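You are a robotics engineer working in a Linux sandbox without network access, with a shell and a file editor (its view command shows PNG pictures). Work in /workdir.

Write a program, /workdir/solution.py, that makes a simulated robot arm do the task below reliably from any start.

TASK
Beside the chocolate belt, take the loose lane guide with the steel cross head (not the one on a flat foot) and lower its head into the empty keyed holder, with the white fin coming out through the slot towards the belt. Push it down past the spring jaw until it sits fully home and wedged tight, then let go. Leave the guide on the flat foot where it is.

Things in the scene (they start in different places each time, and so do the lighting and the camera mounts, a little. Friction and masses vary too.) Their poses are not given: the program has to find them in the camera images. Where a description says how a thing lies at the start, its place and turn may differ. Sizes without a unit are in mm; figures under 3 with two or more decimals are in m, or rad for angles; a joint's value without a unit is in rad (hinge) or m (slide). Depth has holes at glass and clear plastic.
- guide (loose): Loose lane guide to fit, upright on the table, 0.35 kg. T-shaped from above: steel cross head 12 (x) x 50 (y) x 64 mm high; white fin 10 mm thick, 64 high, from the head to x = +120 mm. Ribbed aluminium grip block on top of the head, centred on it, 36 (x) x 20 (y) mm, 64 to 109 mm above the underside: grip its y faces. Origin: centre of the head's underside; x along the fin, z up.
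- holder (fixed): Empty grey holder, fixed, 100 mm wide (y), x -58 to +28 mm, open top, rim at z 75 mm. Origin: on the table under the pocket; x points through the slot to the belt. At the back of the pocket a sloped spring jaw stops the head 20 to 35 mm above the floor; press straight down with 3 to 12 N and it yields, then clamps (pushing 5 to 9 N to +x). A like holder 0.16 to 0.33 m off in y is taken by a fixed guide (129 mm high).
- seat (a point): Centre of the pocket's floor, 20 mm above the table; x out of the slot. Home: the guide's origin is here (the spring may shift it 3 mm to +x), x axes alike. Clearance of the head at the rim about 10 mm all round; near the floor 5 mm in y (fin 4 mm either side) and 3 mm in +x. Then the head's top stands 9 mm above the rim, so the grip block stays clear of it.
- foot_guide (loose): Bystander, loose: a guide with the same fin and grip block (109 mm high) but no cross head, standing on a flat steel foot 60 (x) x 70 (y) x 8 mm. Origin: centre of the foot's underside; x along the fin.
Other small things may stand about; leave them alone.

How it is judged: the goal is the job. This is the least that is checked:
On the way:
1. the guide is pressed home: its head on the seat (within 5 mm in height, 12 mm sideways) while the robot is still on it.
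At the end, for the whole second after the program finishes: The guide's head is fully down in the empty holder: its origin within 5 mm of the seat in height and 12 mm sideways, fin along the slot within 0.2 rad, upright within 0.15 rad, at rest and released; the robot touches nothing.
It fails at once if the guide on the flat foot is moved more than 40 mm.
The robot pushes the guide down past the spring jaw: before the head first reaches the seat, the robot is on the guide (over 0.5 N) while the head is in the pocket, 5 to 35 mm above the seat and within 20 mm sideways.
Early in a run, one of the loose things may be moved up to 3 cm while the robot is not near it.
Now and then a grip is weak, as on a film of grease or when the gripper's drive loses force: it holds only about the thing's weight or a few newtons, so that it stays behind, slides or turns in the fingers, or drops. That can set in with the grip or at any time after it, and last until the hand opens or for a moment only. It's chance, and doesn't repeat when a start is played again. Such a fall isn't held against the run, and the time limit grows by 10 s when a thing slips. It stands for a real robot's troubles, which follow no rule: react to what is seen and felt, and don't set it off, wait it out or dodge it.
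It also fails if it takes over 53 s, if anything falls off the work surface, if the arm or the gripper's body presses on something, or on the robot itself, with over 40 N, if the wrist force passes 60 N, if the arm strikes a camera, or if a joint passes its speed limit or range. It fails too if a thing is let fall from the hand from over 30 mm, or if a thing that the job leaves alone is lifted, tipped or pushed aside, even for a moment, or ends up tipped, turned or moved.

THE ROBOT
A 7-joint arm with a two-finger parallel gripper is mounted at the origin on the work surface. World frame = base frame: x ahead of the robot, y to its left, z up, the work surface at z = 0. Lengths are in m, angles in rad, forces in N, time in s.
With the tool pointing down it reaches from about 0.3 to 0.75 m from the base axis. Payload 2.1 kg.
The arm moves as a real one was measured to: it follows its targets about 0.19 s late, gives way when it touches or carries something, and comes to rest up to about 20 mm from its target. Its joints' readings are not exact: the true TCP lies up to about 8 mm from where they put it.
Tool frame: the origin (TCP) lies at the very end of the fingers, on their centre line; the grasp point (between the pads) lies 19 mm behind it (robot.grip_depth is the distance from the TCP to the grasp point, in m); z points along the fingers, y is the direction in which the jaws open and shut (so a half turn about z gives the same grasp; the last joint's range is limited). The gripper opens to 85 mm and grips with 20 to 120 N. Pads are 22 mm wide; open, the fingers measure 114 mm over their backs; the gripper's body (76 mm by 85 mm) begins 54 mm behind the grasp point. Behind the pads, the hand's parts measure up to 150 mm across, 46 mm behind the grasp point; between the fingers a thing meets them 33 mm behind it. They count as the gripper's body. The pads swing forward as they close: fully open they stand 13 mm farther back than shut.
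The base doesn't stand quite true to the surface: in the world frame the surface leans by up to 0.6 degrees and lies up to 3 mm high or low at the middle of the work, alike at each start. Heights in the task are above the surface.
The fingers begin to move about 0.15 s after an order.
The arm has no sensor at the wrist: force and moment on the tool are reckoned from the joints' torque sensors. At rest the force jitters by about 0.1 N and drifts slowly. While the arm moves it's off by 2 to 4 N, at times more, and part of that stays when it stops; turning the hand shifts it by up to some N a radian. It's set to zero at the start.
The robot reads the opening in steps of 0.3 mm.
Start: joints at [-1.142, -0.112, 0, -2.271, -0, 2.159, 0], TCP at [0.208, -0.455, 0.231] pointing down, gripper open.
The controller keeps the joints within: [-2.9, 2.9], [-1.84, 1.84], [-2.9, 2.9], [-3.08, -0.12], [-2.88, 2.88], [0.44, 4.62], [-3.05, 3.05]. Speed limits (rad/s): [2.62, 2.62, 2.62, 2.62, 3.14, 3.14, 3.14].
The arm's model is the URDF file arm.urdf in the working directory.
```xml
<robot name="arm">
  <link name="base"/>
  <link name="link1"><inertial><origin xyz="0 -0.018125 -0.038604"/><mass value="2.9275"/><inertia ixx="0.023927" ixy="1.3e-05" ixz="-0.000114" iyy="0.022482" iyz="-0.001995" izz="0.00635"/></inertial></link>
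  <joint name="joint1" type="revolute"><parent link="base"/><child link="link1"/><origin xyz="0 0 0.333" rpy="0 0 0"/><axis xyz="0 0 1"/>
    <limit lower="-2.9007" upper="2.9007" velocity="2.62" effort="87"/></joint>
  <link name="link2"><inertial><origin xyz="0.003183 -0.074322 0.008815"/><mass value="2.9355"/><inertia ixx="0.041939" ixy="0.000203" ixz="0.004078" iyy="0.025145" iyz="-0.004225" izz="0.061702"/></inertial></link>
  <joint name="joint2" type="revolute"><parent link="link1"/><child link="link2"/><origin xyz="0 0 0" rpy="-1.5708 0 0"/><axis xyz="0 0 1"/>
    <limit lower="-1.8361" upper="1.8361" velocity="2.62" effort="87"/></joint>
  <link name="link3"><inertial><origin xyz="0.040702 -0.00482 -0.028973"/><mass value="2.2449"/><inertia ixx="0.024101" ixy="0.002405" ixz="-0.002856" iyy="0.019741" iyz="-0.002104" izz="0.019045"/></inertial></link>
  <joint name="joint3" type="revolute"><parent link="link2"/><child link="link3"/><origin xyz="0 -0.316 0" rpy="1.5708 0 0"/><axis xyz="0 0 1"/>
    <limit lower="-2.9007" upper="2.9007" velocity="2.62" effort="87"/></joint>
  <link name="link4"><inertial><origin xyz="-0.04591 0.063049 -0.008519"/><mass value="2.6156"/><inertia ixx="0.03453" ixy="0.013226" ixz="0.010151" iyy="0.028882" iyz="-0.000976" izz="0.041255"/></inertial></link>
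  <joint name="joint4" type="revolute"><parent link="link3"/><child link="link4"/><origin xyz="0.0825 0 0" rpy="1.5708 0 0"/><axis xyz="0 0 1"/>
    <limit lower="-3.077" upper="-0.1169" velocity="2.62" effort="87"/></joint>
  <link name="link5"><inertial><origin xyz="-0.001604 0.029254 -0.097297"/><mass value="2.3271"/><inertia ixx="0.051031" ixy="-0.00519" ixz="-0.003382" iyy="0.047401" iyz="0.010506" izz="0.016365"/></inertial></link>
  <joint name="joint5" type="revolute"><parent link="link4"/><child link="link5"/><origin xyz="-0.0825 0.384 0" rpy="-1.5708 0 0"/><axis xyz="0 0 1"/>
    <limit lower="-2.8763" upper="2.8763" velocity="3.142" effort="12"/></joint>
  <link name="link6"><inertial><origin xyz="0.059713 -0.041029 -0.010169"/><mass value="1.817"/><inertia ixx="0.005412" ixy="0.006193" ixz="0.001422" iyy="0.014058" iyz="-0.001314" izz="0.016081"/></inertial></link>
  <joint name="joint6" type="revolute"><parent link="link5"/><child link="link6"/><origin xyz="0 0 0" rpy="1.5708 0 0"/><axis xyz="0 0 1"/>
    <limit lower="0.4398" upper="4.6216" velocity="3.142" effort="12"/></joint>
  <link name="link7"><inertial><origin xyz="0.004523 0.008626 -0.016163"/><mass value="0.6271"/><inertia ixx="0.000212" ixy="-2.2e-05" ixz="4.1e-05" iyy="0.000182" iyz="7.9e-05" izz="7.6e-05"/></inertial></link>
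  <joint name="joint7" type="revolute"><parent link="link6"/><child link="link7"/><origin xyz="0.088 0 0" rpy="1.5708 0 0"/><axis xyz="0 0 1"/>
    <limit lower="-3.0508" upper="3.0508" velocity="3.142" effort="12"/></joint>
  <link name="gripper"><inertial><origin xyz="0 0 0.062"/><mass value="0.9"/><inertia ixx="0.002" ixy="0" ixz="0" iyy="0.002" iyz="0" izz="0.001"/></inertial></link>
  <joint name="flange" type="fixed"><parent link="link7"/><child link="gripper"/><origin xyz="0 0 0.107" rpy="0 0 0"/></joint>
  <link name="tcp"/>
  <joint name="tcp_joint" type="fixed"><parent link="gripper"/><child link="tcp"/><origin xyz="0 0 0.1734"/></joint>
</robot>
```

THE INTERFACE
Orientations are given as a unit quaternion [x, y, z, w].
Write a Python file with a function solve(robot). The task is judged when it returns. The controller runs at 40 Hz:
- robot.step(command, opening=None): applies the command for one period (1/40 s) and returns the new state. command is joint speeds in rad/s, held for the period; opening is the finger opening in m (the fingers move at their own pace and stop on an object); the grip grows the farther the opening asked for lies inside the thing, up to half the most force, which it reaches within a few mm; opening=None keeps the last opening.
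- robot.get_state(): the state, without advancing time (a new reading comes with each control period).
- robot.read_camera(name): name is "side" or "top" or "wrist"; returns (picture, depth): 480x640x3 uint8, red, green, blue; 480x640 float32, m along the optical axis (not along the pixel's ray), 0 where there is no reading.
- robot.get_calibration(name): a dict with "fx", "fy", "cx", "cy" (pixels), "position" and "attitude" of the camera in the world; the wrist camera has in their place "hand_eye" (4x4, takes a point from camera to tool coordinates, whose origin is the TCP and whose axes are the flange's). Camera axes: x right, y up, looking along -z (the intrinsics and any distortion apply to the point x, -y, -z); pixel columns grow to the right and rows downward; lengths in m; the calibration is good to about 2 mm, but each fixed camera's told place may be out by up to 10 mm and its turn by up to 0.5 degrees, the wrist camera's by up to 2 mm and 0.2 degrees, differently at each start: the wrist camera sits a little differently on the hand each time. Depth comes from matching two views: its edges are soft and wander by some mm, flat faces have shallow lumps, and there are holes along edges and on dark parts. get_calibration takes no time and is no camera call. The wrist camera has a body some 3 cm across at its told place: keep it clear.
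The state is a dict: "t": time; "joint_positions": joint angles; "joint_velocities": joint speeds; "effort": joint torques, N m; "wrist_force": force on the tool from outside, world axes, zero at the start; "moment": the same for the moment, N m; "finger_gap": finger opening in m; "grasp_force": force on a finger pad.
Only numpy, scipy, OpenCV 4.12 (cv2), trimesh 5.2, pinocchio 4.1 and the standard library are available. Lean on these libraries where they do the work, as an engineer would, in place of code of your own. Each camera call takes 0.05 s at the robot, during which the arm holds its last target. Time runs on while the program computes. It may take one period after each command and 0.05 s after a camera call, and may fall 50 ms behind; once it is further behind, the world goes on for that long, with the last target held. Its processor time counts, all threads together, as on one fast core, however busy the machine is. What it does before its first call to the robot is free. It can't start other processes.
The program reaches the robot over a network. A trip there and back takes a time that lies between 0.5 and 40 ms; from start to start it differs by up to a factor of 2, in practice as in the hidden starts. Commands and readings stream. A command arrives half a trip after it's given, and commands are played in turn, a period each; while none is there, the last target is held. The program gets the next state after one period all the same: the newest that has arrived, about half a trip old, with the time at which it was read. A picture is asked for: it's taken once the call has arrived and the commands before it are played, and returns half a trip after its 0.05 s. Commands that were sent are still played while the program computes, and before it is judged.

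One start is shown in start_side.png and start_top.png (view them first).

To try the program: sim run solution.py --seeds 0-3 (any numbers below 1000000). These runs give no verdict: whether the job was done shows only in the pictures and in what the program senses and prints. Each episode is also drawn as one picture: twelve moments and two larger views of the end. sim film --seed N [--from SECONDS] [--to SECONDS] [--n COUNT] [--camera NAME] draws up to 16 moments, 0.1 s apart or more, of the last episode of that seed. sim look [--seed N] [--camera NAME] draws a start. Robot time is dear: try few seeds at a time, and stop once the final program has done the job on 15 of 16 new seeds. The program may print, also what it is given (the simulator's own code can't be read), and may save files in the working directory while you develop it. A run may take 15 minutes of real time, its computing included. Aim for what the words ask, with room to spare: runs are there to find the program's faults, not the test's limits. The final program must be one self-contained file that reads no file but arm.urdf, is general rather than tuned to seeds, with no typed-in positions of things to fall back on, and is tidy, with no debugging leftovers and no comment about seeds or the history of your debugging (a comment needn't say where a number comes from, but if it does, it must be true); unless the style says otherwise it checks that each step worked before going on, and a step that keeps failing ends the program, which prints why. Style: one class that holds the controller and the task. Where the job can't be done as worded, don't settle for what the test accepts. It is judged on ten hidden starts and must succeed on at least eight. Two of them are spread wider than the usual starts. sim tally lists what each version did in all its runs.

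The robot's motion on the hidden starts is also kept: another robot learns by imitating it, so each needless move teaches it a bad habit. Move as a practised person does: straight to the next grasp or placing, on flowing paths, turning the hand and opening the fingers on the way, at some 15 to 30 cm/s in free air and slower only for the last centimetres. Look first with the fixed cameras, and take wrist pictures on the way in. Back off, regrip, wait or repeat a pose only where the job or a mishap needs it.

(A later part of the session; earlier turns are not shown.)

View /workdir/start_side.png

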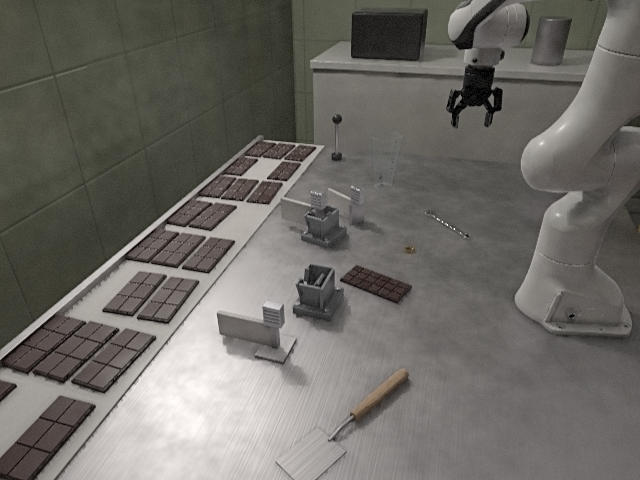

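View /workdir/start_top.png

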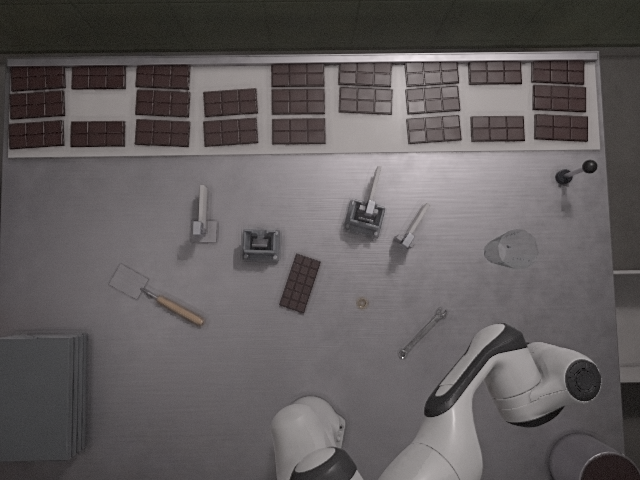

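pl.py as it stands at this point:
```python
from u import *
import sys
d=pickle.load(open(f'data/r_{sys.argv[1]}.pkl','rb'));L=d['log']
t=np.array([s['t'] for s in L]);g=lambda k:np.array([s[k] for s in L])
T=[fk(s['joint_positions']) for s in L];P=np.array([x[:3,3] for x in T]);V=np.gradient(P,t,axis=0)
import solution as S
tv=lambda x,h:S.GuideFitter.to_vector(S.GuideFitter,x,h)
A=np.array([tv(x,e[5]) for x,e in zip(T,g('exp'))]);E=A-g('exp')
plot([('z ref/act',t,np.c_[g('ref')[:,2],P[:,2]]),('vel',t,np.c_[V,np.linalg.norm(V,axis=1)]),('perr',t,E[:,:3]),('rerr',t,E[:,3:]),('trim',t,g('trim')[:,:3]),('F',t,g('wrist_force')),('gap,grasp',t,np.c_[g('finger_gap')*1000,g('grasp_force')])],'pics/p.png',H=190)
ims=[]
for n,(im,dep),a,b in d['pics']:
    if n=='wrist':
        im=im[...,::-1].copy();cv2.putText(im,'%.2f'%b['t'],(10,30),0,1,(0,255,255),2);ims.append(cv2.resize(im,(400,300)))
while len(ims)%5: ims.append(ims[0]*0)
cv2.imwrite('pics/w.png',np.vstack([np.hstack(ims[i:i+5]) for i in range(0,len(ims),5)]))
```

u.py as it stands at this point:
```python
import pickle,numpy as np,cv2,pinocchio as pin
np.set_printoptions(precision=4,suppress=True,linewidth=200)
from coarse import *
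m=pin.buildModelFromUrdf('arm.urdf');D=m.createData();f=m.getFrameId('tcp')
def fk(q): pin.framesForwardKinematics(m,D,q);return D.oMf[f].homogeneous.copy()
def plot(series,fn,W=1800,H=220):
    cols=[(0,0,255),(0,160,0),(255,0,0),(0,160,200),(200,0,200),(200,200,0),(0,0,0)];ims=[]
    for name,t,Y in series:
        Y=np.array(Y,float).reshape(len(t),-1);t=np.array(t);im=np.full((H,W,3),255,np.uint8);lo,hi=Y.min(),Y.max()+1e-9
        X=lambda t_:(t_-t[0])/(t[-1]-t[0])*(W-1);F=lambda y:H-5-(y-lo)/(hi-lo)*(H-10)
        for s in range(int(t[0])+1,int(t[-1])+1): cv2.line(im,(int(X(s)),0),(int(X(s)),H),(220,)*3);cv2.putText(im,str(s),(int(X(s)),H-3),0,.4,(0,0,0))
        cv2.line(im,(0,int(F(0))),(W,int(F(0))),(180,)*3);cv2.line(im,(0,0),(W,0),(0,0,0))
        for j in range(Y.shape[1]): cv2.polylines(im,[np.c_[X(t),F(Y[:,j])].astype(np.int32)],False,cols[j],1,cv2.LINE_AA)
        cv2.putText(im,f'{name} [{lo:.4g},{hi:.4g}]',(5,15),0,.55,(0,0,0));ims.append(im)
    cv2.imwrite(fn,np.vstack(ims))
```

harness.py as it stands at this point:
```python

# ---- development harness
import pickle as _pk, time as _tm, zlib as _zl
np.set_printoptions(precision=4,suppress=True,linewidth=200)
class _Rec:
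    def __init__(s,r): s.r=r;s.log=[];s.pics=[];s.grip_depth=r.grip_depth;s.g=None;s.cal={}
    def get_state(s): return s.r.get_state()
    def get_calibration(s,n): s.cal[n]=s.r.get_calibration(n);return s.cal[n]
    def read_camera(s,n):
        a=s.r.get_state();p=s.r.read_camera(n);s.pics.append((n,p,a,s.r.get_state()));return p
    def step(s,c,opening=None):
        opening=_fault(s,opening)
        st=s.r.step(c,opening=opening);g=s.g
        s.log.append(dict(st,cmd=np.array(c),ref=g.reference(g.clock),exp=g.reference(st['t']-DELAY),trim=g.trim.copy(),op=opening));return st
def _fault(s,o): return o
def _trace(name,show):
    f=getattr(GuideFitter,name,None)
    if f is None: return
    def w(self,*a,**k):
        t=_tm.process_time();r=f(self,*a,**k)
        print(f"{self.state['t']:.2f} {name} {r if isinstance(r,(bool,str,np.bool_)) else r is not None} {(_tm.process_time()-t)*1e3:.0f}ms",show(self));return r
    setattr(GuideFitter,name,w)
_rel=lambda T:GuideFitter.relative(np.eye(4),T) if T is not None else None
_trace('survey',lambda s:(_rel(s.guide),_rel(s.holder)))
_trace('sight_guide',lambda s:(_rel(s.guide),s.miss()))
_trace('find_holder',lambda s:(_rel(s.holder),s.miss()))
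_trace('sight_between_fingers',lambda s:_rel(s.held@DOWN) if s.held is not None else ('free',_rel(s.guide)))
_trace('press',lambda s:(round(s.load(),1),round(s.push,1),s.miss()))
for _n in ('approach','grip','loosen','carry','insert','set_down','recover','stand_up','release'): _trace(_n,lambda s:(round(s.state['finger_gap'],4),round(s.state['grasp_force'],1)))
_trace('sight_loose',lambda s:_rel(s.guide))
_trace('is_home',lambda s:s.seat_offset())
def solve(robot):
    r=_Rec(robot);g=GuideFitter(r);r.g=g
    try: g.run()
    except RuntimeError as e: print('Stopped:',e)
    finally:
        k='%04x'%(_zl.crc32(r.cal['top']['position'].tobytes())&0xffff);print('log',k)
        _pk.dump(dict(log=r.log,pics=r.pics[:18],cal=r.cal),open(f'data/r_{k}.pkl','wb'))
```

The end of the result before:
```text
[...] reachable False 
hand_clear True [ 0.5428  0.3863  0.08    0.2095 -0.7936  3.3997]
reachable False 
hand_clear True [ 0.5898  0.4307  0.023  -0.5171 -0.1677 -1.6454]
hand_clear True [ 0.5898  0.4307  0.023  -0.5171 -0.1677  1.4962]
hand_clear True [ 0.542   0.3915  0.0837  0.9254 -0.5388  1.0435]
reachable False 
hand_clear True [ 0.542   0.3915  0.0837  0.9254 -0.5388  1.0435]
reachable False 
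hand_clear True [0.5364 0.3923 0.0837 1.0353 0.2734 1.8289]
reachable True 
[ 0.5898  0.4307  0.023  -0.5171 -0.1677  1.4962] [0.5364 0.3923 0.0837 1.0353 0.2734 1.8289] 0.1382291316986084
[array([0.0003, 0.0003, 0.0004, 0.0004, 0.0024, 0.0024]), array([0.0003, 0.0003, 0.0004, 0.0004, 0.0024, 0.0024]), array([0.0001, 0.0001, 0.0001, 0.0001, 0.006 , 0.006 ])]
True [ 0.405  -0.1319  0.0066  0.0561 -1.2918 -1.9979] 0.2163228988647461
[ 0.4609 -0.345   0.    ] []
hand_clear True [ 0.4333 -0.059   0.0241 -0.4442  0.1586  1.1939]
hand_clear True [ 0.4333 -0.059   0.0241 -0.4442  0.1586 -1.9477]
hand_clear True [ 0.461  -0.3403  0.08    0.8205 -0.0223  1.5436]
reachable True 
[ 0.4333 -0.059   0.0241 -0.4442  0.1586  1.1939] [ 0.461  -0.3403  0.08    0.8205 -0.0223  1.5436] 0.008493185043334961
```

```bash
cd /workdir; sed -i "s/_trace('sight_loose'/_trace('find_fallen',lambda s:_rel(s.guide));_trace('touch_down',lambda s:s.miss());_trace('close_on',lambda s:s.state['finger_gap']);_trace('sight_loose'/" harness.py; (cat solution.py harness.py fault.py; echo "PLAN={'629b':('drop',.65),'57b6':('drop',.85),'d650':('weak',1.5)}") > dev.py; for s in 3-4 7; do sim run dev.py --seeds $s; done > o.txt; grep -Ev "find_holder|survey|between_fingers True" o.txt | cut -c1-170
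```

```text
seed 3: ran (17.16 s, 1.35 s of it while the program computed)
  peaks (forces smoothed over 0.04 s; joint_speed as a share of its limit): {'wrist_N': 15.36, 'joint_speed': 1.04}
  printed:
    3.57 sight_guide True 19ms (array([ 0.5703,  0.3837,  0.0045,  0.0107,  0.0176, -2.8837]), array([ 0.0269,  0.0664, -0.0655, -0.0031,  0.001 ,  0.3568]))
    3.98 sight_guide True 20ms (array([ 0.5713,  0.3805,  0.0047,  0.0095,  0.0182, -2.8914]), array([ 0.0028, -0.002 , -0.0186, -0.004 , -0.0015, -0.0109]))
    4.50 sight_guide True 18ms (array([ 0.5697,  0.3811,  0.0055,  0.0084,  0.0178, -2.8855]), array([-0.0009,  0.001 , -0.0286,  0.0028, -0.0007, -0.0047]))
    4.70 approach True 257ms (0.0559, 0.0)
    5.15 close_on True 28ms 0.019456
    5.15 grip True 28ms (0.0195, 59.5)
    5.81 FAULT drop [0.5704 0.37   0.1635]
    6.12 carry False 94ms (0.0255, 0.0)
    6.24 sight_between_fingers False 12ms [ 0.002   0.      0.0909 -0.     -0.0061  0.    ]
    6.24 set_down False 16ms (0.0076, 0.0)
    Try 1: the guide slipped or would not go home.
    7.63 find_fallen True 200ms [ 0.6526  0.2907  0.0119  0.0377 -1.3556  2.8754]
    12.52 close_on False 41ms 0.0
    13.02 release False 22ms (0.0468, 0.0)
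    13.77 stand_up False 855ms (0.0559, 0.0)
    15.55 find_fallen True 252ms [0.736  0.3666 0.0399 1.5388 0.1835 1.6949]
    Stopped: the guide has fallen over where the hand can't get at it
    log 629b
seed 4: ran (25.77 s, 0.43 s of it while the program computed)
  peaks (forces smoothed over 0.04 s; joint_speed as a share of its limit): {'wrist_N': 22.14, 'joint_speed': 0.86}
  printed:
    1.24 sight_guide True 16ms (array([ 0.4682, -0.3552,  0.0028, -0.0202, -0.0026, -0.0091]), array([ 0.0671,  0.0296, -0.0643, -0.0039, -0.0001,  0.2922]))
    1.60 sight_guide True 16ms (array([ 0.4687, -0.3547,  0.0035, -0.0202, -0.0049, -0.0104]), array([ 0.004 , -0.0001, -0.0218, -0.0068,  0.0027,  0.0108]))
    2.13 sight_guide True 19ms (array([ 0.4689, -0.354 ,  0.0035, -0.0187, -0.0066, -0.0106]), array([-0.001 , -0.0005, -0.0274, -0.0017,  0.0037, -0.0022]))
    2.33 approach True 143ms (0.0559, 0.0)
    2.78 close_on True 25ms 0.019456
    2.78 grip True 26ms (0.0195, 59.0)
    3.64 FAULT drop [ 0.4851 -0.2973  0.2077]
    3.84 carry False 99ms (0.0219, 0.0)
    3.97 sight_between_fingers False 28ms [-0.001  -0.      0.0706  0.     -0.0009  0.    ]
    3.97 set_down False 32ms (0.0237, 0.0)
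    Try 1: the guide slipped or would not go home.
    5.42 find_fallen True 216ms [ 0.3867 -0.1192  0.0365  1.5703  0.1401  1.847 ]
    9.36 close_on True 16ms 0.034656
    13.06 press False 4ms (np.float64(10.3), np.float64(-3.4), array([-0.0024, -0.0012, -0.0009, -0.0045,  0.0048, -0.0045]))
    13.06 touch_down True 178ms [-0.0024 -0.0012 -0.0009 -0.0045  0.0048 -0.0045]
    13.33 release False 11ms (0.048, 0.0)
    14.08 stand_up True 468ms (0.0559, 0.0)
    14.08 recover False 768ms (0.0559, 0.0)
    14.98 sight_guide True 22ms (array([ 0.4959, -0.2695,  0.0044, -0.0105,  0.0254,  1.5573]), array([ 0.0004, -0.0139, -0.0688, -0.0853,  0.7716,  0.8843]))
    15.58 sight_guide True 17ms (array([ 0.4955, -0.2666,  0.004 , -0.0089,  0.0126,  1.5617]), array([0.0169, 0.0036, 0.0138, 0.077 , 0.02  , 0.087 ]))
    16.34 sight_guide True 23ms (array([ 0.4941, -0.2675,  0.004 , -0.0082,  0.014 ,  1.5606]), array([ 0.0003,  0.0025,  0.0052,  0.0073, -0.0138, -0.0206]))
    16.98 sight_guide True 19ms (array([ 0.4936, -0.2671,  0.0029, -0.0077,  0.015 ,  1.561 ]), array([ 0.0018, -0.0018, -0.0283, -0.0028,  0.0091,  0.0104]))
    17.20 approach True 272ms (0.0559, 0.0)
    17.65 close_on True 36ms 0.019456
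    17.65 grip True 36ms (0.0195, 58.6)
    20.35 carry True 330ms (0.0195, 58.6)
    22.95 press False 119ms (np.float64(22.3), np.float64(20.8), array([ 0.0006,  0.0031,  0.0014,  0.0068, -0.0052,  0.0061]))
    23.07 is_home True 0ms [ 0.0024 -0.004  -0.0001 -0.0071  0.0009  0.0015]
    23.07 insert True 328ms (0.0192, 63.6)
    23.60 release False 49ms (0.0474, 0.0)
    24.32 sight_guide True 80ms (array([ 0.6494,  0.2192,  0.0237, -0.0123, -0.0186, -0.1609]), array([-0.0027,  0.0035,  0.0001,  0.0064,  0.0069,  0.0036]))
    24.45 is_home True 0ms [ 0.0039 -0.004  -0.0002 -0.0048  0.0019 -0.0124]
    The guide is home and released.
    log 57b6
seed 3 drawn, picture: /workdir/pics/film_30_3.png
seed 4 drawn, picture: /workdir/pics/film_30_4.png
2 run
seed 7: ran (17.92 s, 0.16 s of it while the program computed)
  peaks (forces smoothed over 0.04 s; joint_speed as a share of its limit): {'wrist_N': 33.24, 'joint_speed': 0.35}
  printed:
    3.43 sight_guide True 20ms (array([ 0.4836,  0.3546,  0.0041, -0.0183, -0.01  ,  0.7986]), array([ 0.0248,  0.0663, -0.0658, -0.0054, -0.0035,  0.1602]))
    3.69 sight_guide True 20ms (array([ 0.4853,  0.3537,  0.0045, -0.0175, -0.012 ,  0.8146]), array([-0.0013,  0.0033, -0.0319, -0.0106, -0.0194,  0.049 ]))
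    4.25 sight_guide True 22ms (array([ 0.4829,  0.3571,  0.0048, -0.0139, -0.0146,  0.7933]), array([-0.0005, -0.0029, -0.0255, -0.0032, -0.0007, -0.0029]))
    4.42 approach True 320ms (0.0559, 0.0)
    4.88 close_on True 36ms 0.019456
    4.88 grip True 36ms (0.0195, 59.2)
    6.40 FAULT weak [0.5304 0.1208 0.2349]
    6.60 carry False 189ms (0.0198, 21.7)
    8.23 press False 25ms (np.float64(10.1), np.float64(8.7), array([ 0.0006,  0.0024, -0.0006,  0.0073,  0.0017, -0.0027]))
    8.23 touch_down True 84ms [ 0.0006  0.0024 -0.0006  0.0073  0.0017 -0.0027]
    8.23 set_down True 109ms (0.0201, 8.1)
    8.68 release False 24ms (0.0468, 0.0)
    8.87 sight_between_fingers False 16ms ('free', array([ 0.5443,  0.0475,  0.1636, -0.0058, -0.0081,  0.1885]))
    8.87 loosen False 43ms (0.0559, 0.0)
    Try 1: the guide slipped or would not go home.
    9.80 recover False 69ms (0.0559, 0.0)
    9.93 sight_guide True 20ms (array([ 0.5496,  0.0285,  0.0054, -0.0132, -0.0145,  0.1502]), array([-0.0047, -0.0055, -0.0123, -0.0192, -0.016 ,  0.0108]))
    10.54 sight_guide True 25ms (array([ 0.5493,  0.0292,  0.0056, -0.0121, -0.0144,  0.1492]), array([ 0.0015, -0.0018, -0.0237, -0.0075, -0.0016, -0.0009]))
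    10.69 approach True 97ms (0.0559, 0.0)
    11.14 close_on True 28ms 0.019152000000000002
    11.14 grip True 29ms (0.0192, 58.6)
    12.32 carry True 178ms (0.0192, 58.6)
    15.07 press False 135ms (np.float64(22.5), np.float64(22.5), array([-0.0004, -0.0009,  0.001 , -0.0028, -0.001 ,  0.0077]))
    15.21 is_home True 0ms [ 0.0021 -0.     -0.0002  0.0009 -0.002  -0.0003]
    15.21 insert True 361ms (0.0192, 70.9)
    15.73 release False 52ms (0.0462, 0.0)
    16.47 sight_guide True 85ms (array([ 0.5789, -0.0965,  0.0252, -0.0157, -0.0141, -0.1026]), array([-0.0003, -0.0016, -0.    , -0.005 ,  0.0028,  0.0002]))
    16.59 is_home True 0ms [ 0.0044  0.0003 -0.0002 -0.003   0.001   0.0206]
    The guide is home and released.
    log d650
seed 7 drawn, picture: /workdir/pics/film_31_7.png
1 run
```

```bash
cd /workdir; python3 pl.py d650; cp pics/p.png pics/p0.png; python3 pl.py 629b; python3 - <<'E'
from u import *
o=[]
for k in ('629b','57b6'):
    L=pickle.load(open(f'data/r_{k}.pkl','rb'))['log'];g=lambda k:np.array([s[k] for s in L]);t=g('t')
    o+=[('q',t,g('joint_positions')),('v',t,g('joint_velocities')),('cmd',t,g('cmd'))]
plot(o,'pics/q.png',H=200)
E
sim film --seed 3 --from 10 --to 14 --n 12 --camera wrist
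```

View /workdir/pics/q.png

View /workdir/pics/p.png

View /workdir/pics/p0.png

```text
picture: /workdir/pics/part_1_3.png
```

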